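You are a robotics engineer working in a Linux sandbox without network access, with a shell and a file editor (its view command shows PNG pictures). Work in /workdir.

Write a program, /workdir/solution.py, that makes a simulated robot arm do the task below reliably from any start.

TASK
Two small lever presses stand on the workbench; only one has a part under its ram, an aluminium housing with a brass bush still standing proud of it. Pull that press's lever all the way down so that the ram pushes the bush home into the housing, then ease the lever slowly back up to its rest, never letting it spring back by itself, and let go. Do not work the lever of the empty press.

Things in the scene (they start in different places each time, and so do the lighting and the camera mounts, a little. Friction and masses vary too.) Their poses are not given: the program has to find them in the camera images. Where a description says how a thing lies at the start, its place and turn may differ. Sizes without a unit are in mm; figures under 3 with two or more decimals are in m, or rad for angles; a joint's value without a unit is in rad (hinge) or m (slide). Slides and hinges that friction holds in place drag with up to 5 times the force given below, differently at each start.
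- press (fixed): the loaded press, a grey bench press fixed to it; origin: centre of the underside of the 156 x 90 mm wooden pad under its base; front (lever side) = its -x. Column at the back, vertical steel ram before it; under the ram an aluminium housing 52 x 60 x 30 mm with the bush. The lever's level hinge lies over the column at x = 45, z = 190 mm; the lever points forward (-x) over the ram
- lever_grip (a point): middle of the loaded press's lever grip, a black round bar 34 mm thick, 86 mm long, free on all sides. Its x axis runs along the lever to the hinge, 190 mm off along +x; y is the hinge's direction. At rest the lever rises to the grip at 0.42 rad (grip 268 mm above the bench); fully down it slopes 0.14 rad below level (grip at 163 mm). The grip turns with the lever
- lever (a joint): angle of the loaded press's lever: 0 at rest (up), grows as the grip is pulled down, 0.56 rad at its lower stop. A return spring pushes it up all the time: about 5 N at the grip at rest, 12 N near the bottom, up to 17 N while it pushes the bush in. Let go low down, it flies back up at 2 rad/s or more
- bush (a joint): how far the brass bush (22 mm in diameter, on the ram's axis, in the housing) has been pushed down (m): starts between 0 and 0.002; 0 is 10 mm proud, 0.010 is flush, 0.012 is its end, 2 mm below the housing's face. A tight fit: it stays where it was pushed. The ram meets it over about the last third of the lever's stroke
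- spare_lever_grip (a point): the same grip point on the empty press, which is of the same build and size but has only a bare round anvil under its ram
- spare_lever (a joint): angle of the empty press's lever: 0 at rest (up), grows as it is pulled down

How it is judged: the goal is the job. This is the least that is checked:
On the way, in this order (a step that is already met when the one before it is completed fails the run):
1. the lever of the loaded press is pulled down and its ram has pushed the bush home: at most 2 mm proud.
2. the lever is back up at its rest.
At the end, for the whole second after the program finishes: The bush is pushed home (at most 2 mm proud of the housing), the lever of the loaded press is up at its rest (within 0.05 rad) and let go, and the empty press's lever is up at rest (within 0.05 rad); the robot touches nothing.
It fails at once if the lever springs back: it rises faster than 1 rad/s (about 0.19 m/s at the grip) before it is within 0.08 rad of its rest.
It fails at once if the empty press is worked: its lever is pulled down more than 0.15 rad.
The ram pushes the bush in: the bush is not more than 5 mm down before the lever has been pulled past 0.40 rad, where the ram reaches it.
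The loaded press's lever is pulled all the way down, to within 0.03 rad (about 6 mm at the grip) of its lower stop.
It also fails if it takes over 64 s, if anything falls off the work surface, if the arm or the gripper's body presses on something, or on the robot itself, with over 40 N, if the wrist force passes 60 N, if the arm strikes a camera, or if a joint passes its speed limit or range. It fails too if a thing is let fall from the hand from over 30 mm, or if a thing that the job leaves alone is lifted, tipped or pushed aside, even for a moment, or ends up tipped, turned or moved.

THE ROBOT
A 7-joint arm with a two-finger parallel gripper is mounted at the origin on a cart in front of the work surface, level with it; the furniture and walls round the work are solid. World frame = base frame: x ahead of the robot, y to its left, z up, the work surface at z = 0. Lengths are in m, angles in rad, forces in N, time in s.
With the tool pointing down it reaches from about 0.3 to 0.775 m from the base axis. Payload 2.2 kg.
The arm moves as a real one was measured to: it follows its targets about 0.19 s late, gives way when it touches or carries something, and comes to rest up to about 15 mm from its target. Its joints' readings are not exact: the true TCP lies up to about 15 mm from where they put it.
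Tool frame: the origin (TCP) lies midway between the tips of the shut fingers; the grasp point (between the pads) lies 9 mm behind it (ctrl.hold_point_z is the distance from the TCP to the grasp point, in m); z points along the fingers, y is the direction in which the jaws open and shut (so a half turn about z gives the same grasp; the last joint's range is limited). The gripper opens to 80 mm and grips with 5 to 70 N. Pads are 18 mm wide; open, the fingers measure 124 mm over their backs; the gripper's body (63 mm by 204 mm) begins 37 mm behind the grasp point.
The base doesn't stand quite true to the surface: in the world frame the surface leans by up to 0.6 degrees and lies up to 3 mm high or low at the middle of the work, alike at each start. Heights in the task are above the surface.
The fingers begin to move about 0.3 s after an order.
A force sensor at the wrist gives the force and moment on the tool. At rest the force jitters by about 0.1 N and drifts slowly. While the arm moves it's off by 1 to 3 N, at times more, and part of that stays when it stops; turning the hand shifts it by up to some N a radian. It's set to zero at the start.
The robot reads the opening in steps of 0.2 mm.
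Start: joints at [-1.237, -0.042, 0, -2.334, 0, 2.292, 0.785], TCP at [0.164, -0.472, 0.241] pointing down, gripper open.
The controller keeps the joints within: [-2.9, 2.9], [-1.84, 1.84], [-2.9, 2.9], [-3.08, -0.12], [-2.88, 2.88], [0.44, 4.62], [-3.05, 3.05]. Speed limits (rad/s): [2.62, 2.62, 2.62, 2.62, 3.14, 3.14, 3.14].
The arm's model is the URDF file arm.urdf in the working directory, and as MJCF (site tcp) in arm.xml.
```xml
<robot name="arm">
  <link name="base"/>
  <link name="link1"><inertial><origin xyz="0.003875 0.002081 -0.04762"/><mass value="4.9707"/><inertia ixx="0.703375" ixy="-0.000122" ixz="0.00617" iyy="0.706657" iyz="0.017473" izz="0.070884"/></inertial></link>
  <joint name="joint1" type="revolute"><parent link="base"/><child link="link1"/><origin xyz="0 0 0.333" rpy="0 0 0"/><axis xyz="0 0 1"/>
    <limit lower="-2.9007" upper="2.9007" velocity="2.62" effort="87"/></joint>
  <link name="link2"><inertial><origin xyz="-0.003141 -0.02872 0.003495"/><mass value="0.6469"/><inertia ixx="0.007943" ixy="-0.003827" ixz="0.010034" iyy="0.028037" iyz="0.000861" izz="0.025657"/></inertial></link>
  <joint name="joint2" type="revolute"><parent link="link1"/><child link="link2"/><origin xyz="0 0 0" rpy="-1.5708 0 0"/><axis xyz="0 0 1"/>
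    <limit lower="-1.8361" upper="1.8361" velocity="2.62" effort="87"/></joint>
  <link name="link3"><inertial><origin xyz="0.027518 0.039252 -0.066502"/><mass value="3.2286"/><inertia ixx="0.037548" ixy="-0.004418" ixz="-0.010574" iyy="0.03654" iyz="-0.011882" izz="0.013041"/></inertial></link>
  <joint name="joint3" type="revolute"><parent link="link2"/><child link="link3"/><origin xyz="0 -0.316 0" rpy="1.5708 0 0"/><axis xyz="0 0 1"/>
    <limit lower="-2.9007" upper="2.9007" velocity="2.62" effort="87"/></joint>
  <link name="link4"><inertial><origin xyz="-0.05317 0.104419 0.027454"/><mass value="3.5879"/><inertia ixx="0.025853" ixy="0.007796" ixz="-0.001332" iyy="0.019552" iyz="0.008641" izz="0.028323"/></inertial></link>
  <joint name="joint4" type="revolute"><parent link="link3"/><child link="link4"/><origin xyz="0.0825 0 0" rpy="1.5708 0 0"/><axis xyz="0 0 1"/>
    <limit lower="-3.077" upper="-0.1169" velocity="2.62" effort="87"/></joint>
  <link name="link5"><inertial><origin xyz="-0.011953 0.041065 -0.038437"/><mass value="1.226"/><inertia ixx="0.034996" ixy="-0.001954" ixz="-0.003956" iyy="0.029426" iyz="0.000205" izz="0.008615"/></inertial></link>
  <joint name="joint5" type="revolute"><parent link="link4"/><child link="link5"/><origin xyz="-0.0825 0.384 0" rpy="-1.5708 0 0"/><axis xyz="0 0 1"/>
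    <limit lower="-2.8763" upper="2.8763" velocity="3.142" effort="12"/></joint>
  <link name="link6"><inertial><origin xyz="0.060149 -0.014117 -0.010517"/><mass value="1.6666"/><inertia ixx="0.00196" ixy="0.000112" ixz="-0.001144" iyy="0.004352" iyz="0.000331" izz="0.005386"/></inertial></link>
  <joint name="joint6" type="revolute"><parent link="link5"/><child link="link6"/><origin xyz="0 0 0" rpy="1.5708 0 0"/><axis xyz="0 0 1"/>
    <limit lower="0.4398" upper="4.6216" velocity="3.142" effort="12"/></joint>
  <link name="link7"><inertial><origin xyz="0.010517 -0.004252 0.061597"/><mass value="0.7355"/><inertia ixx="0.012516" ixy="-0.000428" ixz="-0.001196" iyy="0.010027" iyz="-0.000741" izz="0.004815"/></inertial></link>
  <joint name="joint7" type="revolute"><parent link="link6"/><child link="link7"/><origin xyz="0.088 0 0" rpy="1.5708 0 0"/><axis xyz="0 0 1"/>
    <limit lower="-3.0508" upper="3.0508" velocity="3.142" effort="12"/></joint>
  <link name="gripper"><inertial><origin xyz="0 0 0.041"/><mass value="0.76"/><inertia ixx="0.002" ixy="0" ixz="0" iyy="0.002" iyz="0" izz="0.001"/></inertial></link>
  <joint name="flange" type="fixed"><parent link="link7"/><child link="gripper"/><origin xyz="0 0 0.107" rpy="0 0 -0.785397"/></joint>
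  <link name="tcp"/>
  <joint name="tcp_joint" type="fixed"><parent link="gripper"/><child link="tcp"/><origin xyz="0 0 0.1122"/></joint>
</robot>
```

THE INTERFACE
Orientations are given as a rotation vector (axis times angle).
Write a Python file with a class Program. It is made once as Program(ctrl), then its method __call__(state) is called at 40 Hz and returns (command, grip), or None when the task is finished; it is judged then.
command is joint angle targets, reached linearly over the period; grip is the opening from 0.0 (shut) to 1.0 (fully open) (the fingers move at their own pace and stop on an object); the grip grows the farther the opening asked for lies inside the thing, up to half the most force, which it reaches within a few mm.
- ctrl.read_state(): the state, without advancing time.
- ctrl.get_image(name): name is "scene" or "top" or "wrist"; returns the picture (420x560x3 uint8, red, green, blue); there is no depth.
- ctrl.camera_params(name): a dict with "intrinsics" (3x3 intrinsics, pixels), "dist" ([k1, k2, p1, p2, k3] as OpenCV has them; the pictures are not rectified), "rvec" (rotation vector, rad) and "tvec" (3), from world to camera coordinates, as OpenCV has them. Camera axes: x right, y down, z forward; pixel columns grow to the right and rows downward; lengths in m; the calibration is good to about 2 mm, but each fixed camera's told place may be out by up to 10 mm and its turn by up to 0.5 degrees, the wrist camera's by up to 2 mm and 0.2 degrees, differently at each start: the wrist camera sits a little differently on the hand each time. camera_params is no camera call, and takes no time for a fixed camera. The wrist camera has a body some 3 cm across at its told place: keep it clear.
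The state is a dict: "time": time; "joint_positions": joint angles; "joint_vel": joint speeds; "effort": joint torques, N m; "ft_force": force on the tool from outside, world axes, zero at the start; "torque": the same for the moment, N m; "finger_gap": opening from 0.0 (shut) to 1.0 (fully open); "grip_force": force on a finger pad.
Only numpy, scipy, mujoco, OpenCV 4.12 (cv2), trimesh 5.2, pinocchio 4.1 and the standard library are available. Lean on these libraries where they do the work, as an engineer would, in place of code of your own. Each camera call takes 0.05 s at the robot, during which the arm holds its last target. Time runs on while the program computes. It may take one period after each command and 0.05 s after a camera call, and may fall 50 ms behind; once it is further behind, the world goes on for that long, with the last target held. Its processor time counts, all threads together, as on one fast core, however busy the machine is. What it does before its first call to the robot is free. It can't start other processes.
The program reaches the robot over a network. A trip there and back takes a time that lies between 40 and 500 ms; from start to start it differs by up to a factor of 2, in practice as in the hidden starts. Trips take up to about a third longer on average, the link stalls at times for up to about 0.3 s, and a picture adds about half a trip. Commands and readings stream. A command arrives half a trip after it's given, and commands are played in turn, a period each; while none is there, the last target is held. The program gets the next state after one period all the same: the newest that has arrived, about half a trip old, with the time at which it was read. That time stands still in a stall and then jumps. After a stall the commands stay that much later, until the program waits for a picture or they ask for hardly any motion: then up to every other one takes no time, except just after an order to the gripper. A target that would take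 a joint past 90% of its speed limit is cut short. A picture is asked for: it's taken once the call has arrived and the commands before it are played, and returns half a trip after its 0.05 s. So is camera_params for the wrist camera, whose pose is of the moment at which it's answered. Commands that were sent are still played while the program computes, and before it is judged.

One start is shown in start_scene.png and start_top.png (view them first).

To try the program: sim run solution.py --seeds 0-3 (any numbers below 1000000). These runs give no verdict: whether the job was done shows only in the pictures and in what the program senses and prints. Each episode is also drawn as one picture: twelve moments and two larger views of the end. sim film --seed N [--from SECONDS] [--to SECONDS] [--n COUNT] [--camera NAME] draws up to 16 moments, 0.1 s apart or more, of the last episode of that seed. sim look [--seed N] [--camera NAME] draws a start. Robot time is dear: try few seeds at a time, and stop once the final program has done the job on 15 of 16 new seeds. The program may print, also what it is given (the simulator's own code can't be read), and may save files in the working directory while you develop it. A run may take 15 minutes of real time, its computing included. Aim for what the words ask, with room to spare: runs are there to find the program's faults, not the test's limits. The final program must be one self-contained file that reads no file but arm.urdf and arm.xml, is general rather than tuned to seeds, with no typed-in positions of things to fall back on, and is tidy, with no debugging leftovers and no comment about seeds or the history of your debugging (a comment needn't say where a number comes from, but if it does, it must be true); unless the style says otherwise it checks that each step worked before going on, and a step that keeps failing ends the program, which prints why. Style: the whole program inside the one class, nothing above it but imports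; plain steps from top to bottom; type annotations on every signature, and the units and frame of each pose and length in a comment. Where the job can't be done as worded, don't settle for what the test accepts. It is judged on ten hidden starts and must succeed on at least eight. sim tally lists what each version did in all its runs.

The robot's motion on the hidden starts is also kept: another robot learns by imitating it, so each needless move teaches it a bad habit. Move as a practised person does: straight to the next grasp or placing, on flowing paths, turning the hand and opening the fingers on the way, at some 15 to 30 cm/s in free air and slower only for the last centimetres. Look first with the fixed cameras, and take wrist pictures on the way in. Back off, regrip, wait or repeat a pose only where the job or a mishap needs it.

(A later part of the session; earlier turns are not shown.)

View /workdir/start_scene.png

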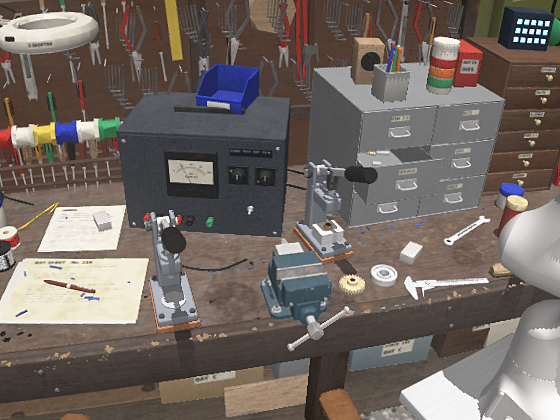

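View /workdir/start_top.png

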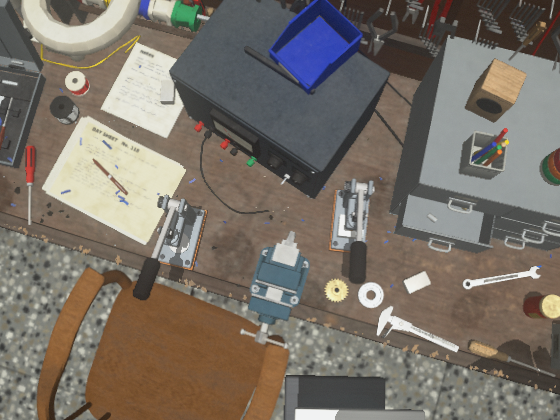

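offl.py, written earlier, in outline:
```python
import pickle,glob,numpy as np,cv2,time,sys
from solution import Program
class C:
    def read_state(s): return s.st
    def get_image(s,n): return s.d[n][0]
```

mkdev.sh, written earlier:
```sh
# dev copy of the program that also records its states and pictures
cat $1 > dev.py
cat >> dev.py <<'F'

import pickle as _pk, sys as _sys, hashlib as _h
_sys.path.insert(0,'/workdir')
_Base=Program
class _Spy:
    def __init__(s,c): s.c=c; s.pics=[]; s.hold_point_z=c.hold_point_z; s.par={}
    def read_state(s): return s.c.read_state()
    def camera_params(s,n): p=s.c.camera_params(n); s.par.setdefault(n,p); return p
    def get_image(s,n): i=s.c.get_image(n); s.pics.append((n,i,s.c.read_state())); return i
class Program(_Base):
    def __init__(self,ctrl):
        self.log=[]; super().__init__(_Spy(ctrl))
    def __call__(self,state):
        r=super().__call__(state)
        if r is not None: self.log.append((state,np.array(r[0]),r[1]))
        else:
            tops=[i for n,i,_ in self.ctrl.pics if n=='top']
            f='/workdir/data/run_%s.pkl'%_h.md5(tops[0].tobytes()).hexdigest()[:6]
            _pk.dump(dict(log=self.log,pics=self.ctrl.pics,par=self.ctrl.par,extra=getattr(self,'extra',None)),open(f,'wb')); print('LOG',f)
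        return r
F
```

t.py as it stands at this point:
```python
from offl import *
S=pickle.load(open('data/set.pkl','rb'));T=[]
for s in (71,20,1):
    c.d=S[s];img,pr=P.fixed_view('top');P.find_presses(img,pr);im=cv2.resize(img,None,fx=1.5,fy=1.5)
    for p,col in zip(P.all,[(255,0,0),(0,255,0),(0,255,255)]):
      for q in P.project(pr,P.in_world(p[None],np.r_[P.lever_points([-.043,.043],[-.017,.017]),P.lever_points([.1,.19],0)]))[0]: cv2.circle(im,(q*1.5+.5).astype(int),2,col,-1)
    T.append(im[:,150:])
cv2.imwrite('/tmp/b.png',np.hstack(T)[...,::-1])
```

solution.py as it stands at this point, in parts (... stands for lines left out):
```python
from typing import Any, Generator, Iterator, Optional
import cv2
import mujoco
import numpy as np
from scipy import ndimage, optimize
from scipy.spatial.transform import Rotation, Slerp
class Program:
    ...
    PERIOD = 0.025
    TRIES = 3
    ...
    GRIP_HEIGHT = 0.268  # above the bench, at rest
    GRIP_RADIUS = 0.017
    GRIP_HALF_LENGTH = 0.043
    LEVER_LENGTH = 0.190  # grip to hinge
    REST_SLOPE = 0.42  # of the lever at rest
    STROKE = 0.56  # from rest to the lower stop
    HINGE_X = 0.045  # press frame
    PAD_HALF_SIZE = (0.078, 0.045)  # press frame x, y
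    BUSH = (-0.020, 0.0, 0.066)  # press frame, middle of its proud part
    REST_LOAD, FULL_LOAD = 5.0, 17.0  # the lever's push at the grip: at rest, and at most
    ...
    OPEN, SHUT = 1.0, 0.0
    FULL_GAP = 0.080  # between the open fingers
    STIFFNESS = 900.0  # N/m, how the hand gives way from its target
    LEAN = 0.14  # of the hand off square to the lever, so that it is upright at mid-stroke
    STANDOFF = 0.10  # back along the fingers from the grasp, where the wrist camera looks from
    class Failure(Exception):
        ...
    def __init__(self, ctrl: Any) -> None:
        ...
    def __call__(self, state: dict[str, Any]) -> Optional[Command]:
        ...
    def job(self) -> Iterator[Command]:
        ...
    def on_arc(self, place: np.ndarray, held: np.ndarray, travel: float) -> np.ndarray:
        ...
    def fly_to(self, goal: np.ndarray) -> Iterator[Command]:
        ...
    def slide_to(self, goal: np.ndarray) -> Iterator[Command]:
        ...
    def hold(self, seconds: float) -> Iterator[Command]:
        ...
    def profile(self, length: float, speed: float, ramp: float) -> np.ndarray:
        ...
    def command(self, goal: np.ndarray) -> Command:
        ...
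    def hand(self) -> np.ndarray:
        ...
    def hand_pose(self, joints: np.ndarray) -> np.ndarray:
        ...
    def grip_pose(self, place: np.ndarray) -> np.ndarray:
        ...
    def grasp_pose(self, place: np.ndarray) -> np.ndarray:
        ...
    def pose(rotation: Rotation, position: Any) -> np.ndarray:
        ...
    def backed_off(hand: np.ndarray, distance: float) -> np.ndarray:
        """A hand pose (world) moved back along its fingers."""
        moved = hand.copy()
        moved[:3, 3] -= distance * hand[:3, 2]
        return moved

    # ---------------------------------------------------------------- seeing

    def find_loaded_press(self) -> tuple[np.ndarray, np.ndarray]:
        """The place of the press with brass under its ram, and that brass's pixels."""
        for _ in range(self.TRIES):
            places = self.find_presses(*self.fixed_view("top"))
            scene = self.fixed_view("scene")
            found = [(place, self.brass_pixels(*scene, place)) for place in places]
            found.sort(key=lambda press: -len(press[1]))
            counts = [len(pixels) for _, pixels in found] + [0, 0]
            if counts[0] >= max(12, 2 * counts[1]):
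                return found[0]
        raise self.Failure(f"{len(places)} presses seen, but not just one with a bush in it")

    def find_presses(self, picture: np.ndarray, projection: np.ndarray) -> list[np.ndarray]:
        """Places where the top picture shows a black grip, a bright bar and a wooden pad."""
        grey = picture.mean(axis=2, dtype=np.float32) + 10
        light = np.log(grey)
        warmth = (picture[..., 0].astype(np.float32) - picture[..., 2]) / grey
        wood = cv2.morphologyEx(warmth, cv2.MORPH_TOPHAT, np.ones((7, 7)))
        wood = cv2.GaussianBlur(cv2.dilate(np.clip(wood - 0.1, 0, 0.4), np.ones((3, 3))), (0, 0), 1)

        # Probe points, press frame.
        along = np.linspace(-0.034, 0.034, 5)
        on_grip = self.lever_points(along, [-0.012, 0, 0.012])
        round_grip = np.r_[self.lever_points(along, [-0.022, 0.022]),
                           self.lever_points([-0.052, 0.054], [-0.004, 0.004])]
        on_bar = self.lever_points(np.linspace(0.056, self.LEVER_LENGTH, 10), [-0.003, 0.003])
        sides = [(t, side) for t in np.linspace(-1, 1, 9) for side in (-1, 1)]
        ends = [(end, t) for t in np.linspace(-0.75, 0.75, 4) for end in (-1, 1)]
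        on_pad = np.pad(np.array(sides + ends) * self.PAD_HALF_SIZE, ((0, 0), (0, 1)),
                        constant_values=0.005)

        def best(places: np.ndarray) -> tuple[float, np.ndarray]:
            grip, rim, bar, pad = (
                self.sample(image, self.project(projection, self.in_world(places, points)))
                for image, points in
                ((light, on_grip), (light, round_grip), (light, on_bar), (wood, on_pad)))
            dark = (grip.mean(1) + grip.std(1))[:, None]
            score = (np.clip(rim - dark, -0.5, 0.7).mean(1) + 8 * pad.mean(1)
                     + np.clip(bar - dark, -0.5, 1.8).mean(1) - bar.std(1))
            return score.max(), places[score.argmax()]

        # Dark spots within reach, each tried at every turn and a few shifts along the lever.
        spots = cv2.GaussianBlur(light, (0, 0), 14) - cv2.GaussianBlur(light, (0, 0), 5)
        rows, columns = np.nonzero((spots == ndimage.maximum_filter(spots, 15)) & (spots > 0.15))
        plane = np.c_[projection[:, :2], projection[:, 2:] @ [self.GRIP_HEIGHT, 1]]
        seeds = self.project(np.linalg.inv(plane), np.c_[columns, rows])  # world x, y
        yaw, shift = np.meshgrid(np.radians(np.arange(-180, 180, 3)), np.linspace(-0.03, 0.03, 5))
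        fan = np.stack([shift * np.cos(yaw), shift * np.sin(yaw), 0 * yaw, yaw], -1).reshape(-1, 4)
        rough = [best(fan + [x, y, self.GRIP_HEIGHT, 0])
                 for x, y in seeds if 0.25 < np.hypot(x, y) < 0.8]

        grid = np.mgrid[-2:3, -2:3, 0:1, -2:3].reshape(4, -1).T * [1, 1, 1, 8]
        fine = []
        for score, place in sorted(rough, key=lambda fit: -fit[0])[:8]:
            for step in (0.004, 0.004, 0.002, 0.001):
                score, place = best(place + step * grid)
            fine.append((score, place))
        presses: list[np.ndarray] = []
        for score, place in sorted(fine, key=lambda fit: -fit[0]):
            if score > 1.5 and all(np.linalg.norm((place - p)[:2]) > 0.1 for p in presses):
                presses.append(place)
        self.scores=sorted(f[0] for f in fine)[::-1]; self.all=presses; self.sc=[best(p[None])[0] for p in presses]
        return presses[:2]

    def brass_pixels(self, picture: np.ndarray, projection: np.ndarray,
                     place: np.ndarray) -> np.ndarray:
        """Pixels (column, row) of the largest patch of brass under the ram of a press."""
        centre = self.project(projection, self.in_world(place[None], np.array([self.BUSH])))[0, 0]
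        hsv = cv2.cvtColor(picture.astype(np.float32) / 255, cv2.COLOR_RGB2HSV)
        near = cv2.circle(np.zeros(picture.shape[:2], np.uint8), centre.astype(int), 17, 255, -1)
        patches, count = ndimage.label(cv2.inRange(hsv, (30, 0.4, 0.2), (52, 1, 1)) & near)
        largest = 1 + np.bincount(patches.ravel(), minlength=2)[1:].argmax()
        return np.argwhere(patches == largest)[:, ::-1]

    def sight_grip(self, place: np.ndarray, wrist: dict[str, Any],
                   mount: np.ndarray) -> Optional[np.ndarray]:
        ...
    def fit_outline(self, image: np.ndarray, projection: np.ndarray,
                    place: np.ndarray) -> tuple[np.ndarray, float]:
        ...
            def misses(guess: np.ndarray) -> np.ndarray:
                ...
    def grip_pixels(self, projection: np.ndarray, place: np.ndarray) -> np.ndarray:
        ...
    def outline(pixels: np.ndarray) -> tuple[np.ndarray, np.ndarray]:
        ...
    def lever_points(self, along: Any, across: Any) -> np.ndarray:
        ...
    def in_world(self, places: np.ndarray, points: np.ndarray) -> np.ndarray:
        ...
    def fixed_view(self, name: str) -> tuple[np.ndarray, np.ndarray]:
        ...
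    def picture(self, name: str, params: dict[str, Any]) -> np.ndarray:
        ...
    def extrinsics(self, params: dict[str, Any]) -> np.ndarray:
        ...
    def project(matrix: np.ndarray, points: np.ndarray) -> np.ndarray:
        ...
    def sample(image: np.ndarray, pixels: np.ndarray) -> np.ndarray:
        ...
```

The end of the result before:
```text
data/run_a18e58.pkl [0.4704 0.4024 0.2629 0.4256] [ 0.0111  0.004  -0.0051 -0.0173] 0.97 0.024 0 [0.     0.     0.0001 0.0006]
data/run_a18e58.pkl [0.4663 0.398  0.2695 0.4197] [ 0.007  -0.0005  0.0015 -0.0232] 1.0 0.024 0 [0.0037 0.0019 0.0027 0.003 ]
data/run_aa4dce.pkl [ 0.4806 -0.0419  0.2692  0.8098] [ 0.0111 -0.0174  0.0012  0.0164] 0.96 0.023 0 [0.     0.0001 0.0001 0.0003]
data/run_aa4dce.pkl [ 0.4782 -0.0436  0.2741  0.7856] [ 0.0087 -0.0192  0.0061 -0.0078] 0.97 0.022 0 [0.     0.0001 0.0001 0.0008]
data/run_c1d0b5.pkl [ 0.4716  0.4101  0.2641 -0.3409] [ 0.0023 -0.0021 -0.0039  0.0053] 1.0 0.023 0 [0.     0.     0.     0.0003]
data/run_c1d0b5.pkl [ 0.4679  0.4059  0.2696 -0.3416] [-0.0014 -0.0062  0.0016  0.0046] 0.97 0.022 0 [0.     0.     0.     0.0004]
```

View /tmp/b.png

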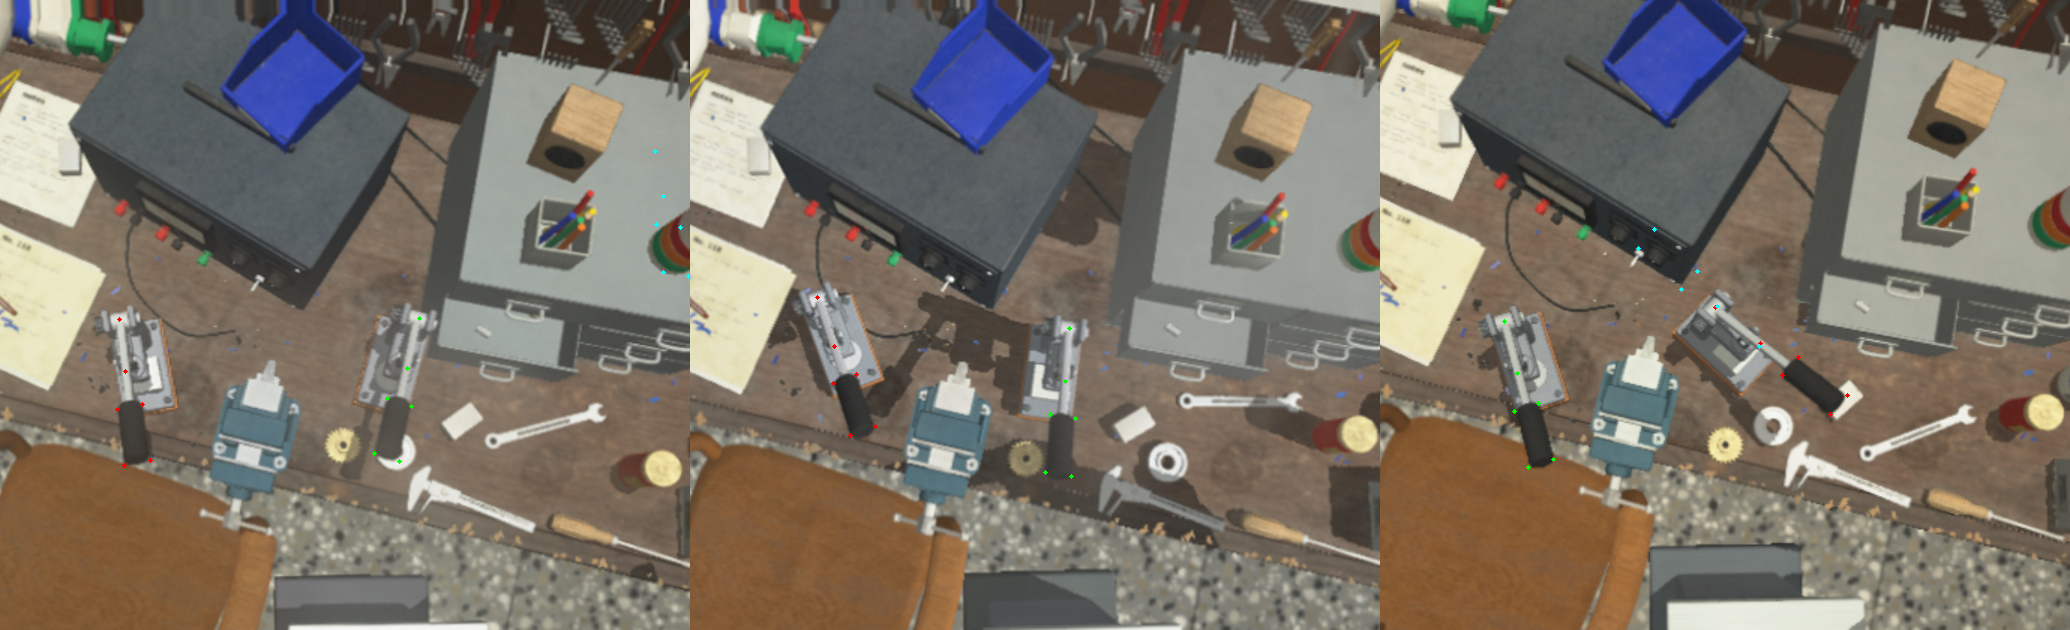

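```bash
cd /workdir; python - <<'E'
s=open('solution.py').read()
a=s.index("    def find_loaded_press");b=s.index("        grey = picture.mean(axis=2")
s=s[:a]+'''    def find_loaded_press(self) -> tuple[np.ndarray, np.ndarray]:
        """The place of the press with brass under its ram, and that brass's pixels."""
        for _ in range(self.TRIES):
            presses = self.find_presses(*self.fixed_view("top"))
            scene = self.fixed_view("scene")
            loaded = []
            for score, place in presses:
                brass = self.brass_pixels(*scene, place)
                if 15 <= len(brass) <= 120:
                    loaded.append((score + min(len(brass), 30) / 10, place, brass))
            if loaded:
                return max(loaded, key=lambda press: press[0])[1:]
        raise self.Failure("no press with a brass bush under its ram is in sight")

    def find_presses(self, picture: np.ndarray,
                     projection: np.ndarray) -> list[tuple[float, np.ndarray]]:
        """Scored places where the top picture shows a black grip, a bright bar and a wooden pad."""
'''+s[b:]
a=s.index("        fine = []");b=s.index("    def brass_pixels")
s=s[:a]+'''        presses = []
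        for score, place in sorted(rough, key=lambda fit: -fit[0])[:8]:
            for step in (0.004, 0.004, 0.002, 0.001):
                score, place = best(place + step * grid)
            if score > 1.5:
                presses.append((score, place))
        return presses

'''+s[b:]
s=s.replace("spots > 0.15","spots > 0.1")
open('solution.py','w').write(s)
E
cat > t.py <<'E'
from offl import *
S=pickle.load(open('data/set.pkl','rb'));A=np.load('data/poses.npy').reshape(-1,2,3);o=[]
for s,d in S.items():
    c.d=d;p,b=P.find_loaded_press();e=np.abs(A[s]-p[[0,1,3]]);o.append(np.r_[e[e.sum(1).argmin()],len(b)])
print(np.max(o,0),np.min(o,0))
E
python t.py; mkdir -p old; mv data/run_* old/; bash mkdev.sh solution.py; sim run dev.py --seeds 0-1
cat > an2.py <<'E'
from offl import *
from scipy.spatial.transform import Rotation as R
np.set_printoptions(precision=1,suppress=True,linewidth=170)
for f in sys.argv[2:]:
    d=pickle.load(open(f,'rb'));place=d['extra'][1];G=P.grip_pose(place);Gi=np.linalg.inv(G);print(f,place*1e3)
    def pol(q):
        h=Gi@P.hand_pose(q);x,y,z=h[:3,3];return np.array([np.arctan2(-z,.19-x)*100,(np.hypot(.19-x,z)-.19)*1e3,y*1e3]),h
    k=int(sys.argv[1])
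    for i,(s,q,g) in enumerate(d['log']):
        a,h=pol(s['joint_positions'])
        if i%k or np.linalg.norm(h[:3,3])>.13:continue
        F=(R.from_euler('Y',a[0]/100).apply(G[:3,:3].T@s['ft_force']))
        rr=R.from_matrix((Gi@P.grasp_pose(place))[:3,:3].T@h[:3,:3]).as_rotvec()*100
        print(i,f"{s['time']:.2f}",'cmd',pol(q)[0],'act',a,'rot',rr,'F',F,f"gap {s['finger_gap']*80:.1f} {s['grip_force']:.0f} g{g:.1f}")
E
python an2.py 6 data/run_*
```

```text
[ 0.003   0.0017  0.016  66.    ] [ 0.  0.  0. 29.]
seed 0: ran (19.93 s, 0.1 s of it while the program computed)
  peaks (forces smoothed over 0.04 s; joint_speed as a share of its limit): {'wrist_N': 24.77, 'joint_speed': 0.31}
  printed:
    grasp error [ 0.0038743  -0.00032789  0.00637191] 0.4159999999999999 34.88525390625
    LOG /workdir/data/run_c1d0b5.pkl
seed 1: ran (17.87 s, 0.1 s of it while the program computed)
  peaks (forces smoothed over 0.04 s; joint_speed as a share of its limit): {'wrist_N': 30.2, 'joint_speed': 0.29}
  printed:
    grasp error [ 0.00210968 -0.00057183  0.00326103] 0.4159999999999999 34.95478570461273
    LOG /workdir/data/run_aa4dce.pkl
seed 0 drawn, picture: /workdir/pics/film_17_0.png
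seed 1 drawn, picture: /workdir/pics/film_17_1.png
2 run
data/run_aa4dce.pkl [478.7 -43.9 274.7 785.3]
102 3.29 cmd [-45.8  37.2  19. ] act [-28.3 110.6   9.4] rot [ 3.3  5.1 34.8] F [2.2 0.6 0.5] gap 80.0 0 g1.0
108 3.44 cmd [-45.9  28.   20.4] act [-36.   77.8  16.9] rot [ 1.5  3.9 21.5] F [-1.  -0.5  2.3] gap 80.0 0 g1.0
114 3.59 cmd [-45.8  27.   20.5] act [-41.9  49.   23.8] rot [ 0.6  2.3 10.6] F [ 2.3  0.8 -0.1] gap 80.0 0 g1.0
120 3.73 cmd [-45.8  27.   20.5] act [-43.9  30.2  27.8] rot [0.7 0.7 4.3] F [2.2 0.9 0.9] gap 80.0 0 g1.0
126 3.88 cmd [-45.8  27.   20.5] act [-43.6  22.5  27.8] rot [ 1.2 -0.2  1.7] F [1.  0.6 0.2] gap 80.0 0 g1.0
132 4.31 cmd [-45.2  26.3  20.2] act [-43.8  23.5  25. ] rot [1.2 0.1 1.1] F [0.6 0.5 0.3] gap 80.0 0 g1.0
138 4.47 cmd [-40.4  21.   17.7] act [-43.8  23.4  25.2] rot [1.2 0.1 1. ] F [0.6 0.7 0.3] gap 80.0 0 g1.0
144 4.62 cmd [-30.4  12.2  12.9] act [-43.8  23.7  24.9] rot [1.2 0.2 1. ] F [0.6 0.5 0.3] gap 80.0 0 g1.0
150 4.77 cmd [-18.3   5.    7.6] act [-43.   23.5  23.6] rot [1.2 0.1 1.1] F [0.1 0.8 1.2] gap 80.0 0 g1.0
156 4.92 cmd [-6.8  1.1  2.8] act [-37.4  17.2  18.7] rot [1.2 0.2 1.4] F [0.4 1.  0.5] gap 80.0 0 g1.0
162 5.07 cmd [-0.8  0.1  0.3] act [-26.8   8.4  12.7] rot [1.4 0.1 1.6] F [-0.3  0.8  0.1] gap 80.0 0 g1.0
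168 5.22 cmd [ 0.  0. -0.] act [-12.7   1.3   6.5] rot [ 1.7 -0.2  1.8] F [1.4 0.9 0.6] gap 80.0 0 g1.0
174 5.38 cmd [ 0.  0. -0.] act [-2.2 -0.9  2.9] rot [ 2.1 -0.4  2. ] F [ 0.7  0.3 -1.8] gap 80.0 0 g0.0
180 5.52 cmd [ 0.  0. -0.] act [ 1.7 -1.3  2. ] rot [ 2.3 -0.6  2. ] F [ 0.3  0.3 -0.1] gap 80.0 0 g0.0
186 5.67 cmd [ 0.  0. -0.] act [ 1.6 -2.2  2.5] rot [ 2.2 -0.5  1.8] F [0.7 0.6 0.3] gap 80.0 0 g0.0
192 5.83 cmd [ 0.  0. -0.] act [ 1.5 -2.8  3. ] rot [ 2.2 -0.5  1.6] F [0.3 0.3 0.2] gap 73.8 0 g0.0
198 5.97 cmd [ 0.  0. -0.] act [ 1.5 -2.7  2.9] rot [ 2.2 -0.5  1.6] F [0.2 0.7 0.1] gap 59.5 0 g0.0
204 6.10 cmd [ 0.  0. -0.] act [ 1.5 -2.6  2.8] rot [ 2.2 -0.5  1.7] F [0.2 0.7 0.4] gap 47.1 0 g0.0
210 6.28 cmd [ 0.  0. -0.] act [ 1.6 -2.6  0.6] rot [ 1.5 -0.3  1.4] F [-2.2 -0.8  2.2] gap 33.3 35 g0.0
216 6.41 cmd [ 0.  0. -0.] act [ 1.6 -2.5  0.6] rot [ 1.4 -0.3  1.4] F [-0.4  0.4  0.7] gap 33.3 35 g0.0
222 6.88 cmd [ 1.8 -2.5  0.6] act [ 1.6 -2.5  0.6] rot [ 1.4 -0.3  1.4] F [-0.3  0.6  0.8] gap 33.3 35 g0.0
228 7.03 cmd [ 3.5 -2.4  0.6] act [ 1.6 -2.5  0.6] rot [ 1.4 -0.3  1.4] F [-0.2  1.1  1.1] gap 33.3 35 g0.0
234 7.17 cmd [ 7.7 -2.3  0.6] act [ 1.6 -2.5  0.6] rot [ 1.5 -0.3  1.4] F [-0.2  1.   1.4] gap 33.3 35 g0.0
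240 7.33 cmd [13.1 -2.3  0.6] act [ 1.7 -2.5  0.6] rot [ 1.5 -0.3  1.4] F [0.  0.6 3.2] gap 33.3 35 g0.0
246 7.47 cmd [18.6 -2.2  0.6] act [ 2.8 -2.5  0.5] rot [ 1.5 -0.1  1.5] F [-2.8  2.7  5.6] gap 33.3 35 g0.0
252 7.62 cmd [24.1 -2.1  0.6] act [ 7.4 -2.5  0.4] rot [1.8 2.3 1.4] F [-4.8  5.4  6.2] gap 33.3 35 g0.0
258 7.78 cmd [29.6 -2.   0.6] act [12.7 -2.4  0.4] rot [1.9 6.8 1.3] F [-4.6  4.3  8. ] gap 33.3 35 g0.0
264 7.92 cmd [35.1 -1.9  0.6] act [17.9 -2.4  0.4] rot [ 1.9 11.8  1.1] F [-4.9  4.1  8.3] gap 33.3 35 g0.0
270 8.07 cmd [40.6 -1.9  0.6] act [22.8 -2.4  0.4] rot [ 2.  16.6  0.9] F [-3.7  6.   8.5] gap 33.3 35 g0.0
276 8.22 cmd [46.1 -1.7  0.6] act [28.  -2.4  0.5] rot [ 2.  21.7  0.7] F [-3.2  4.4  8.2] gap 33.3 35 g0.0
282 8.38 cmd [51.6 -1.6  0.6] act [33.1 -2.4  0.5] rot [ 2.  27.2  0.6] F [-3.5  2.7 10.6] gap 33.3 35 g0.0
288 8.53 cmd [57.1 -1.5  0.6] act [37.1 -2.4  0.5] rot [ 1.7 32.7  0.5] F [-2.4  1.4  8.7] gap 33.3 35 g0.0
294 8.68 cmd [62.6 -1.4  0.6] act [41.6 -2.4  0.5] rot [ 1.8 38.   0.4] F [-3.   0.8  8.6] gap 33.3 35 g0.0
300 8.80 cmd [68.  -1.2  0.6] act [45.1 -2.3  0.6] rot [ 1.9 42.4  0.3] F [-4.2  1.6 12.9] gap 33.3 35 g0.0
306 8.97 cmd [72.1 -0.1  0.6] act [49.9 -2.2  0.5] rot [ 1.8 48.8  0.2] F [-3.3  3.2 13.1] gap 33.3 35 g0.0
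312 9.11 cmd [73.8  0.5  0.6] act [54.2 -2.1  0.4] rot [ 1.9 53.7  0.1] F [-3.1  3.2 14.1] gap 33.3 35 g0.0
318 9.27 cmd [74.   0.5  0.6] act [59.1 -1.9  0.3] rot [ 1.9 56.3 -0. ] F [-4.  8. 29.] gap 33.3 35 g0.0
324 9.43 cmd [74.   0.5  0.6] act [59.  -1.9  0.4] rot [ 1.8 57.2 -0. ] F [-4.3  6.5 22.7] gap 33.3 35 g0.0
330 9.57 cmd [74.   0.5  0.6] act [59.1 -1.9  0.4] rot [ 1.8 57.3 -0. ] F [-4.2  6.5 23.5] gap 33.3 35 g0.0
336 9.72 cmd [74.   0.5  0.6] act [59.1 -1.9  0.4] rot [ 1.8 57.4 -0. ] F [-4.2  6.4 23.4] gap 33.3 35 g0.0
342 9.88 cmd [74.   0.5  0.6] act [59.1 -1.9  0.4] rot [ 1.8 57.4 -0. ] F [-4.1  6.7 23.5] gap 33.3 35 g0.0
348 10.03 cmd [74.   0.5  0.6] act [59.1 -1.9  0.4] rot [ 1.8 57.4 -0. ] F [-4.3  6.6 23.4] gap 33.3 35 g0.0
354 10.18 cmd [74.   0.5  0.6] act [59.1 -1.9  0.4] rot [ 1.8 57.4 -0. ] F [-4.2  6.6 23.5] gap 33.3 35 g0.0
360 10.62 cmd [74.   0.5  0.6] act [59.1 -1.9  0.4] rot [ 1.8 57.4 -0. ] F [-4.3  6.6 23.5] gap 33.3 35 g0.0
366 10.76 cmd [73.5  0.4  0.6] act [59.1 -1.9  0.4] rot [ 1.8 57.4 -0. ] F [-4.4  6.7 23.4] gap 33.3 35 g0.0
372 10.93 cmd [71.4 -0.3  0.6] act [59.1 -1.9  0.4] rot [ 1.8 57.4 -0. ] F [-4.3  6.5 23.5] gap 33.3 35 g0.0
378 11.07 cmd [67.3 -1.3  0.6] act [59.1 -1.9  0.4] rot [ 1.8 57.4 -0. ] F [-4.2  6.5 23.5] gap 33.3 35 g0.0
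384 11.22 cmd [62.6 -1.4  0.6] act [59.  -1.9  0.4] rot [ 1.8 57.4 -0. ] F [-4.5  6.4 22.7] gap 33.3 35 g0.0
390 11.37 cmd [57.9 -1.5  0.6] act [58.9 -1.9  0.3] rot [ 1.7 57.4 -0. ] F [-3.8  5.5 18. ] gap 33.3 35 g0.0
396 11.53 cmd [53.2 -1.6  0.6] act [58.7 -1.9  0.3] rot [ 1.2 54.8 -0.1] F [-0.7  1.1 10.6] gap 33.3 35 g0.0
402 11.68 cmd [48.5 -1.7  0.6] act [57.5 -2.   0.3] rot [ 1.  50.4 -0.1] F [-1.9  1.8 10.1] gap 33.3 35 g0.0
408 11.82 cmd [43.7 -1.8  0.6] act [53.9 -2.1  0.4] rot [ 1.  46.5 -0. ] F [-1.   2.2  9.8] gap 33.3 35 g0.0
414 11.97 cmd [39.  -1.9  0.6] act [48.9 -2.2  0.4] rot [ 1.  42.3  0.1] F [-2.2  0.4  9.4] gap 33.3 35 g0.0
420 12.12 cmd [34.3 -2.   0.6] act [44.7 -2.3  0.5] rot [ 1.  38.6  0.2] F [-0.3  2.   7.4] gap 33.3 35 g0.0
426 12.27 cmd [29.6 -2.   0.6] act [40.4 -2.3  0.5] rot [ 1.1 34.6  0.3] F [-0.3  2.5  6.9] gap 33.3 35 g0.0
432 12.43 cmd [24.8 -2.1  0.6] act [35.9 -2.3  0.5] rot [ 1.2 30.3  0.4] F [-1.   2.1  7.3] gap 33.3 35 g0.0
438 12.57 cmd [20.1 -2.2  0.6] act [31.5 -2.4  0.5] rot [ 1.3 26.2  0.5] F [-0.4  2.2  6.6] gap 33.3 35 g0.0
444 12.72 cmd [15.4 -2.2  0.6] act [27.2 -2.4  0.5] rot [ 1.3 22.1  0.6] F [-1.9  1.8  5.7] gap 33.3 35 g0.0
450 12.87 cmd [10.7 -2.3  0.6] act [22.9 -2.5  0.5] rot [ 1.2 18.3  0.7] F [0.4 0.5 3.9] gap 33.3 35 g0.0
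456 13.02 cmd [ 6.1 -2.3  0.6] act [17.7 -2.5  0.6] rot [ 1.  14.5  0.8] F [ 0.8 -1.2  3. ] gap 33.3 35 g0.0
462 13.18 cmd [ 2.8 -2.5  0.6] act [12.6 -2.5  0.6] rot [ 0.8 10.4  1. ] F [ 2.5 -0.8  2.9] gap 33.3 35 g0.0
468 13.32 cmd [ 1.7 -2.5  0.6] act [ 8.9 -2.5  0.6] rot [0.9 6.5 1.1] F [ 2.8 -1.1  2.1] gap 33.3 35 g0.0
474 13.47 cmd [ 1.6 -2.5  0.6] act [ 5.2 -2.5  0.6] rot [1.  3.1 1.2] F [-0.2  0.   1.8] gap 33.3 35 g0.0
480 13.62 cmd [ 1.6 -2.5  0.6] act [ 3.3 -2.6  0.6] rot [1.  2.2 1.2] F [ 0.8 -0.4  1.3] gap 33.3 35 g0.0
486 13.78 cmd [ 1.6 -2.5  0.6] act [ 2.9 -2.6  0.6] rot [0.9 1.9 1.2] F [ 0.8 -0.   1.2] gap 33.3 35 g0.0
492 13.93 cmd [ 1.6 -2.5  0.6] act [ 2.9 -2.6  0.6] rot [1.  1.9 1.2] F [0.8 0.1 1.2] gap 33.3 35 g0.0
498 14.07 cmd [ 1.6 -2.5  0.6] act [ 2.9 -2.6  0.6] rot [1.  1.9 1.2] F [0.8 0.1 1.4] gap 33.3 35 g1.0
504 14.82 cmd [ 1.6 -2.5  0.6] act [ 2.9 -2.6  0.6] rot [1.  1.9 1.2] F [ 0.5 -0.1  1.3] gap 33.3 35 g1.0
510 14.97 cmd [ 1.6 -2.5  0.6] act [ 3.3 -2.7  0.9] rot [1.1 1.7 1.2] F [0.6 0.4 0.2] gap 41.8 0 g1.0
516 15.12 cmd [ 1.6 -2.5  0.6] act [ 4.  -3.1  1. ] rot [1.3 1.5 1.1] F [0.2 0.2 0.1] gap 56.4 0 g1.0
522 15.28 cmd [ 1.6 -2.5  0.6] act [ 4.2 -3.2  1.1] rot [1.4 1.5 1.1] F [ 0.5  0.6 -0.1] gap 71.3 0 g1.0
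528 15.43 cmd [ 0.3 -2.2  0.5] act [ 4.2 -3.2  1.1] rot [1.4 1.5 1.1] F [0.5 0.1 0.1] gap 79.6 0 g1.0
534 15.53 cmd [-6.8  0.1  0.3] act [ 4.2 -3.2  1.1] rot [1.4 1.5 1.1] F [ 0.6  0.3 -0.1] gap 80.0 0 g1.0
540 15.72 cmd [-18.6   6.3  -0. ] act [ 4.1 -3.3  1.2] rot [1.4 1.4 1.1] F [ 0.5  0.3 -0.5] gap 80.0 0 g1.0
546 15.88 cmd [-30.1  15.6  -0.4] act [ 2.4 -3.3  1.1] rot [1.4 1.2 1. ] F [ 0.1  0.6 -0.9] gap 80.0 0 g1.0
552 16.02 cmd [-39.6  26.1  -0.7] act [-3.9 -2.3 -0.2] rot [1.5 0.6 0.9] F [ 0.3  1.  -0.6] gap 80.0 0 g1.0
558 16.15 cmd [-44.   32.1  -0.9] act [-13.3   0.9  -2.3] rot [1.2 0.1 0.9] F [ 0.6  0.7 -0.3] gap 80.0 0 g1.0
564 16.32 cmd [-44.6  32.9  -0.9] act [-27.2  10.8  -4.1] rot [ 0.6 -0.3  1.1] F [1.2 0.3 1.4] gap 80.0 0 g1.0
data/run_c1d0b5.pkl [ 468.4  405.9  271.  -341.4]
162 5.06 cmd [-43.9  35.3   6.1] act [-47.2  52.5 -52.3] rot [1.6 2.4 4.8] F [ 0.4 -0.8 -0.4] gap 80.0 0 g1.0
168 5.21 cmd [-43.9  35.3   6.1] act [-44.2  42.9 -19.1] rot [1.8 1.1 2. ] F [ 0.6 -0.4 -0.2] gap 80.0 0 g1.0
174 5.34 cmd [-43.9  35.3   6.1] act [-41.1  34.7  -2. ] rot [ 1.5 -0.1  0.7] F [-0.2  0.8 -0.7] gap 80.0 0 g1.0
180 5.89 cmd [-43.8  35.1   6.1] act [-42.   30.2   5.2] rot [0.7 0.5 0.8] F [-0.4 -0.3 -0.3] gap 80.0 0 g1.0
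186 6.03 cmd [-41.   31.2   5.6] act [-42.   30.1   5.1] rot [0.7 0.5 0.8] F [-0.2 -0.  -0.3] gap 80.0 0 g1.0
192 6.17 cmd [-33.   21.4   4.4] act [-42.  30.   5.] rot [0.7 0.5 0.8] F [-0.7 -0.2 -0.5] gap 80.0 0 g1.0
198 6.33 cmd [-21.9  11.2   2.8] act [-42.   28.1   4.5] rot [0.2 0.9 1.2] F [-0.8 -0.5 -0.1] gap 80.0 0 g1.0
204 6.49 cmd [-10.1   3.8   1.2] act [-40.   25.6   4.2] rot [-0.8  1.1  1.6] F [-0.8 -0.2 -0.4] gap 80.0 0 g1.0
210 6.64 cmd [-2.   0.6  0.2] act [-33.2  18.6   4.3] rot [-1.7  0.4  1.6] F [-0.7 -0.3  0.8] gap 80.0 0 g1.0
216 6.78 cmd [-0.  0.  0.] act [-23.    8.8   4.3] rot [-2.   0.2  1.4] F [-0.5 -0.6 -0.5] gap 80.0 0 g1.0
222 6.93 cmd [-0. -0. -0.] act [-9.4  0.4  2.5] rot [-2.4  0.   1.3] F [-0.9  0.1  0. ] gap 80.0 0 g0.0
228 7.09 cmd [-0. -0. -0.] act [ 0.3 -2.7  0.1] rot [-2.8 -0.1  1.2] F [-1.2  0.  -0.8] gap 80.0 0 g0.0
234 7.22 cmd [-0. -0. -0.] act [ 3.1 -3.5 -0.7] rot [-2.9 -0.2  1.2] F [-0.4  0.1 -0.6] gap 80.0 0 g0.0
240 7.38 cmd [-0. -0. -0.] act [ 3.2 -4.1 -0.6] rot [-2.8 -0.1  1.3] F [-0.2 -0.2 -0. ] gap 80.0 0 g0.0
246 7.51 cmd [-0. -0. -0.] act [ 3.1 -4.5 -0.8] rot [-2.7 -0.1  1.3] F [-0.3  0.1 -0.4] gap 73.8 0 g0.0
252 7.69 cmd [-0. -0. -0.] act [ 3.1 -4.7 -0.8] rot [-2.7 -0.1  1.3] F [ 0.   0.3 -0.1] gap 56.2 0 g0.0
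258 7.83 cmd [-0. -0. -0.] act [ 3.1 -4.6 -0.8] rot [-2.7 -0.1  1.3] F [-0.1  0.1 -0.2] gap 43.0 0 g0.0
264 7.98 cmd [-0. -0. -0.] act [ 3.1 -4.6  0.3] rot [-2.3 -0.   1.2] F [ 1.1  0.7 -0.2] gap 33.3 35 g0.0
270 8.53 cmd [ 3.2 -4.6  0.3] act [ 3.1 -4.6  0.3] rot [-2.3 -0.   1.2] F [ 0.5  1.5 -0.2] gap 33.3 35 g0.0
276 8.68 cmd [ 4.2 -4.6  0.3] act [ 3.1 -4.7  0.3] rot [-2.3  0.   1.2] F [ 0.6  1.4 -0.3] gap 33.3 35 g0.0
282 8.83 cmd [ 7.6 -4.4  0.3] act [ 3.2 -4.7  0.3] rot [-2.3  0.1  1.2] F [-1.8  0.4  2.4] gap 33.3 35 g0.0
288 8.97 cmd [12.8 -4.3  0.3] act [ 3.6 -4.8  0.3] rot [-2.6  0.4  1.2] F [-4.4 -2.9  3.3] gap 33.3 35 g0.0
294 9.13 cmd [18.3 -4.2  0.3] act [ 4.1 -4.7  0.3] rot [-3.   0.7  1.3] F [-4.6 -3.9  3.8] gap 33.3 35 g0.0
300 9.28 cmd [23.8 -4.1  0.3] act [ 5.3 -4.6  0.3] rot [-3.2  1.2  1.3] F [-4.8 -5.2  5.5] gap 33.5 35 g0.0
306 9.43 cmd [29.3 -4.   0.3] act [ 8.9 -4.4  0.5] rot [-2.6  3.4  1.1] F [-5.2 -4.6  6.9] gap 33.3 35 g0.0
312 9.58 cmd [34.8 -3.9  0.3] act [13.7 -4.3  0.6] rot [-2.6  7.9  1.1] F [-4.2 -5.4  7.6] gap 33.3 35 g0.0
318 9.73 cmd [40.4 -3.8  0.3] act [18.8 -4.2  0.8] rot [-2.5 13.   1.1] F [-3.6 -5.3  7.6] gap 33.3 35 g0.0
324 9.88 cmd [45.9 -3.7  0.3] act [23.5 -4.1  0.9] rot [-2.4 17.6  1.2] F [-4.5 -5.8  8.4] gap 33.3 35 g0.0
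330 10.02 cmd [51.4 -3.6  0.3] act [27.8 -4.   1.1] rot [-2.3 22.   1.2] F [-4.9 -4.8  8.1] gap 33.3 35 g0.0
336 10.18 cmd [56.9 -3.4  0.3] act [33.4 -3.8  1.3] rot [-2.2 27.6  1.2] F [-4.1 -4.3  9.5] gap 33.3 35 g0.0
342 10.32 cmd [62.4 -3.3  0.3] act [37.4 -3.7  1.4] rot [-2.  32.2  1.1] F [-2.8 -4.   9.7] gap 33.3 35 g0.0
348 10.48 cmd [67.9 -3.1  0.3] act [41.8 -3.6  1.6] rot [-1.7 38.   1.1] F [-1.9 -1.6 12.2] gap 33.3 35 g0.0
354 10.63 cmd [72.6 -2.1  0.3] act [44.9 -3.6  1.7] rot [-1.7 43.   1.1] F [-1.5 -2.5 13. ] gap 33.3 35 g0.0
360 10.78 cmd [75.1 -1.3  0.3] act [49.1 -3.5  1.8] rot [-1.7 47.9  1.1] F [-3.5 -3.1 13.7] gap 33.3 35 g0.0
366 10.92 cmd [75.6 -1.1  0.3] act [53.7 -3.4  1.9] rot [-1.7 52.3  1.1] F [-1.4 -2.5 13.7] gap 33.3 35 g0.0
372 11.07 cmd [75.6 -1.1  0.3] act [58.6 -3.2  2. ] rot [-1.5 54.9  1.1] F [-2.4 -3.2 14.5] gap 33.3 35 g0.0
378 11.23 cmd [75.6 -1.1  0.3] act [58.8 -3.2  1.9] rot [-1.5 55.4  1.1] F [-3.9 -5.  20.1] gap 33.3 35 g0.0
384 11.38 cmd [75.6 -1.1  0.3] act [58.8 -3.2  1.9] rot [-1.5 55.6  1.1] F [-4.4 -5.5 20.3] gap 33.3 35 g0.0
390 11.53 cmd [75.6 -1.1  0.3] act [58.8 -3.2  1.9] rot [-1.5 55.6  1.1] F [-4.4 -5.5 20.6] gap 33.3 35 g0.0
396 11.68 cmd [75.6 -1.1  0.3] act [58.8 -3.2  1.9] rot [-1.5 55.6  1.1] F [-4.3 -5.2 20.5] gap 33.3 35 g0.0
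402 11.83 cmd [75.6 -1.1  0.3] act [58.8 -3.2  1.9] rot [-1.5 55.6  1.1] F [-4.4 -5.3 20.3] gap 33.3 35 g0.0
408 11.97 cmd [75.6 -1.1  0.3] act [58.8 -3.2  1.9] rot [-1.5 55.6  1.1] F [-4.2 -5.6 20.2] gap 33.3 35 g0.0
414 12.53 cmd [75.5 -1.2  0.3] act [58.8 -3.2  1.9] rot [-1.6 55.6  1.1] F [-4.4 -5.3 20.2] gap 33.3 35 g0.0
420 12.64 cmd [74.  -1.7  0.3] act [58.8 -3.2  1.9] rot [-1.5 55.6  1.1] F [-4.2 -5.3 20.5] gap 33.3 35 g0.0
426 12.82 cmd [70.5 -2.8  0.3] act [58.8 -3.2  1.9] rot [-1.6 55.7  1.1] F [-4.5 -5.2 20.4] gap 33.3 35 g0.0
432 12.94 cmd [65.8 -3.2  0.3] act [58.8 -3.2  1.9] rot [-1.6 55.8  1.1] F [-4.8 -5.6 20.4] gap 33.3 35 g0.0
438 13.12 cmd [61.1 -3.3  0.3] act [58.8 -3.2  2. ] rot [-1.6 55.8  1.1] F [-4.6 -5.7 19. ] gap 33.3 35 g0.0
444 13.27 cmd [56.4 -3.4  0.3] act [58.6 -3.2  2.1] rot [-1.5 55.8  1.1] F [-3.6 -5.7 14.7] gap 33.3 35 g0.0
450 13.43 cmd [51.7 -3.5  0.3] act [58.5 -3.2  2. ] rot [-1.2 54.8  1.2] F [-1.6 -1.6 10.3] gap 33.5 35 g0.0
456 13.57 cmd [46.9 -3.7  0.3] act [57.  -3.2  2. ] rot [-1.  51.3  1.2] F [-2.1 -2.   9.3] gap 33.3 35 g0.0
462 13.70 cmd [42.2 -3.8  0.3] act [53.6 -3.3  1.9] rot [-1.1 48.   1.2] F [-2.1 -1.8  9. ] gap 33.5 35 g0.0
468 13.86 cmd [37.5 -3.9  0.3] act [48.6 -3.5  1.8] rot [-1.2 43.6  1.2] F [-2.9 -1.2  8.6] gap 33.3 35 g0.0
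474 14.02 cmd [32.7 -4.   0.3] act [43.9 -3.6  1.6] rot [-1.4 39.2  1.2] F [-2.9 -1.   7.9] gap 33.5 35 g0.0
480 14.16 cmd [28.  -4.   0.3] act [40.  -3.7  1.5] rot [-1.5 35.3  1.3] F [-2.8 -0.   7.2] gap 33.5 35 g0.0
486 14.32 cmd [23.3 -4.1  0.3] act [35.5 -3.8  1.4] rot [-1.6 31.   1.3] F [-3.1 -0.6  6.9] gap 33.5 35 g0.0
492 14.47 cmd [18.5 -4.2  0.3] act [31.  -4.   1.2] rot [-1.8 26.6  1.3] F [-2.7 -0.4  6. ] gap 33.5 35 g0.0
498 14.62 cmd [13.8 -4.3  0.3] act [26.5 -4.1  1. ] rot [-1.9 22.5  1.3] F [-2.1  0.2  4.6] gap 33.3 35 g0.0
504 14.78 cmd [ 9.1 -4.3  0.3] act [21.6 -4.2  0.9] rot [-1.7 18.5  1.3] F [-0.2  3.4  4.4] gap 33.3 35 g0.0
510 14.93 cmd [ 5.3 -4.5  0.3] act [16.8 -4.3  0.7] rot [-1.7 14.6  1.3] F [0.7 3.7 2. ] gap 33.3 35 g0.0
516 15.07 cmd [ 3.4 -4.6  0.3] act [13.1 -4.3  0.6] rot [-1.9 10.6  1.3] F [-0.6  4.   2.7] gap 33.3 35 g0.0
522 15.22 cmd [ 3.1 -4.6  0.3] act [ 9.2 -4.4  0.4] rot [-2.   6.5  1.4] F [0.2 3.7 1.8] gap 33.3 35 g0.0
528 15.38 cmd [ 3.1 -4.6  0.3] act [ 5.7 -4.5  0.4] rot [-2.2  3.7  1.4] F [-0.3  2.2  2. ] gap 33.3 35 g0.0
534 15.51 cmd [ 3.1 -4.6  0.3] act [ 4.3 -4.5  0.4] rot [-2.3  3.1  1.3] F [-0.4  1.7  1.5] gap 33.3 35 g0.0
540 15.68 cmd [ 3.1 -4.6  0.3] act [ 4.2 -4.5  0.3] rot [-2.4  2.9  1.3] F [-0.   1.7  1.7] gap 33.3 35 g0.0
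546 15.82 cmd [ 3.1 -4.6  0.3] act [ 4.2 -4.5  0.3] rot [-2.4  2.9  1.3] F [-0.2  1.5  1.5] gap 33.3 35 g0.0
552 16.37 cmd [ 3.1 -4.6  0.3] act [ 4.2 -4.5  0.3] rot [-2.4  2.9  1.3] F [-0.2  1.5  1.8] gap 33.3 35 g1.0
558 16.95 cmd [ 3.1 -4.6  0.3] act [ 4.8 -5.4 -0.6] rot [-2.7  2.6  1.5] F [-0.1 -0.7 -0.1] gap 45.7 0 g1.0
564 17.09 cmd [ 3.1 -4.6  0.3] act [ 5.5 -6.3 -1.1] rot [-2.9  2.5  1.7] F [-0.4 -0.3  0.4] gap 59.7 0 g1.0
570 17.25 cmd [ 3.1 -4.6  0.3] act [ 5.7 -6.4 -1.1] rot [-3.   2.5  1.7] F [-0.9 -0.2  0. ] gap 75.4 0 g1.0
576 17.39 cmd [ 2.7 -4.5  0.3] act [ 5.7 -6.4 -1.1] rot [-3.   2.5  1.7] F [-0.3 -0.4  0.2] gap 79.8 0 g1.0
582 17.55 cmd [-2.2 -3.3  0.6] act [ 5.7 -6.4 -1.1] rot [-3.   2.5  1.7] F [-0.3 -0.2 -0.1] gap 80.0 0 g1.0
588 17.68 cmd [-13.2   1.3   1. ] act [ 5.7 -6.4 -1.1] rot [-3.   2.5  1.7] F [-0.8 -0.3 -0.2] gap 80.0 0 g1.0
594 17.84 cmd [-25.3   9.5   1.6] act [ 5.5 -6.7 -1.4] rot [-3.   2.4  1.8] F [-0.6  0.1 -0.5] gap 80.0 0 g1.0
600 17.99 cmd [-35.9  19.9   2.1] act [ 2.4 -6.8 -1.7] rot [-3.2  2.2  1.9] F [-0.9  0.2 -1.2] gap 80.0 0 g1.0
606 18.12 cmd [-42.3  27.9   2.5] act [-4.3 -5.5 -0.9] rot [-3.4  2.   2. ] F [-0.2  0.1 -1.3] gap 80.0 0 g1.0
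612 18.29 cmd [-43.8  29.9   2.6] act [-18.7   1.1   0.9] rot [-3.3  1.9  1.9] F [ 0.3 -0.1  0.5] gap 80.0 0 g1.0
```

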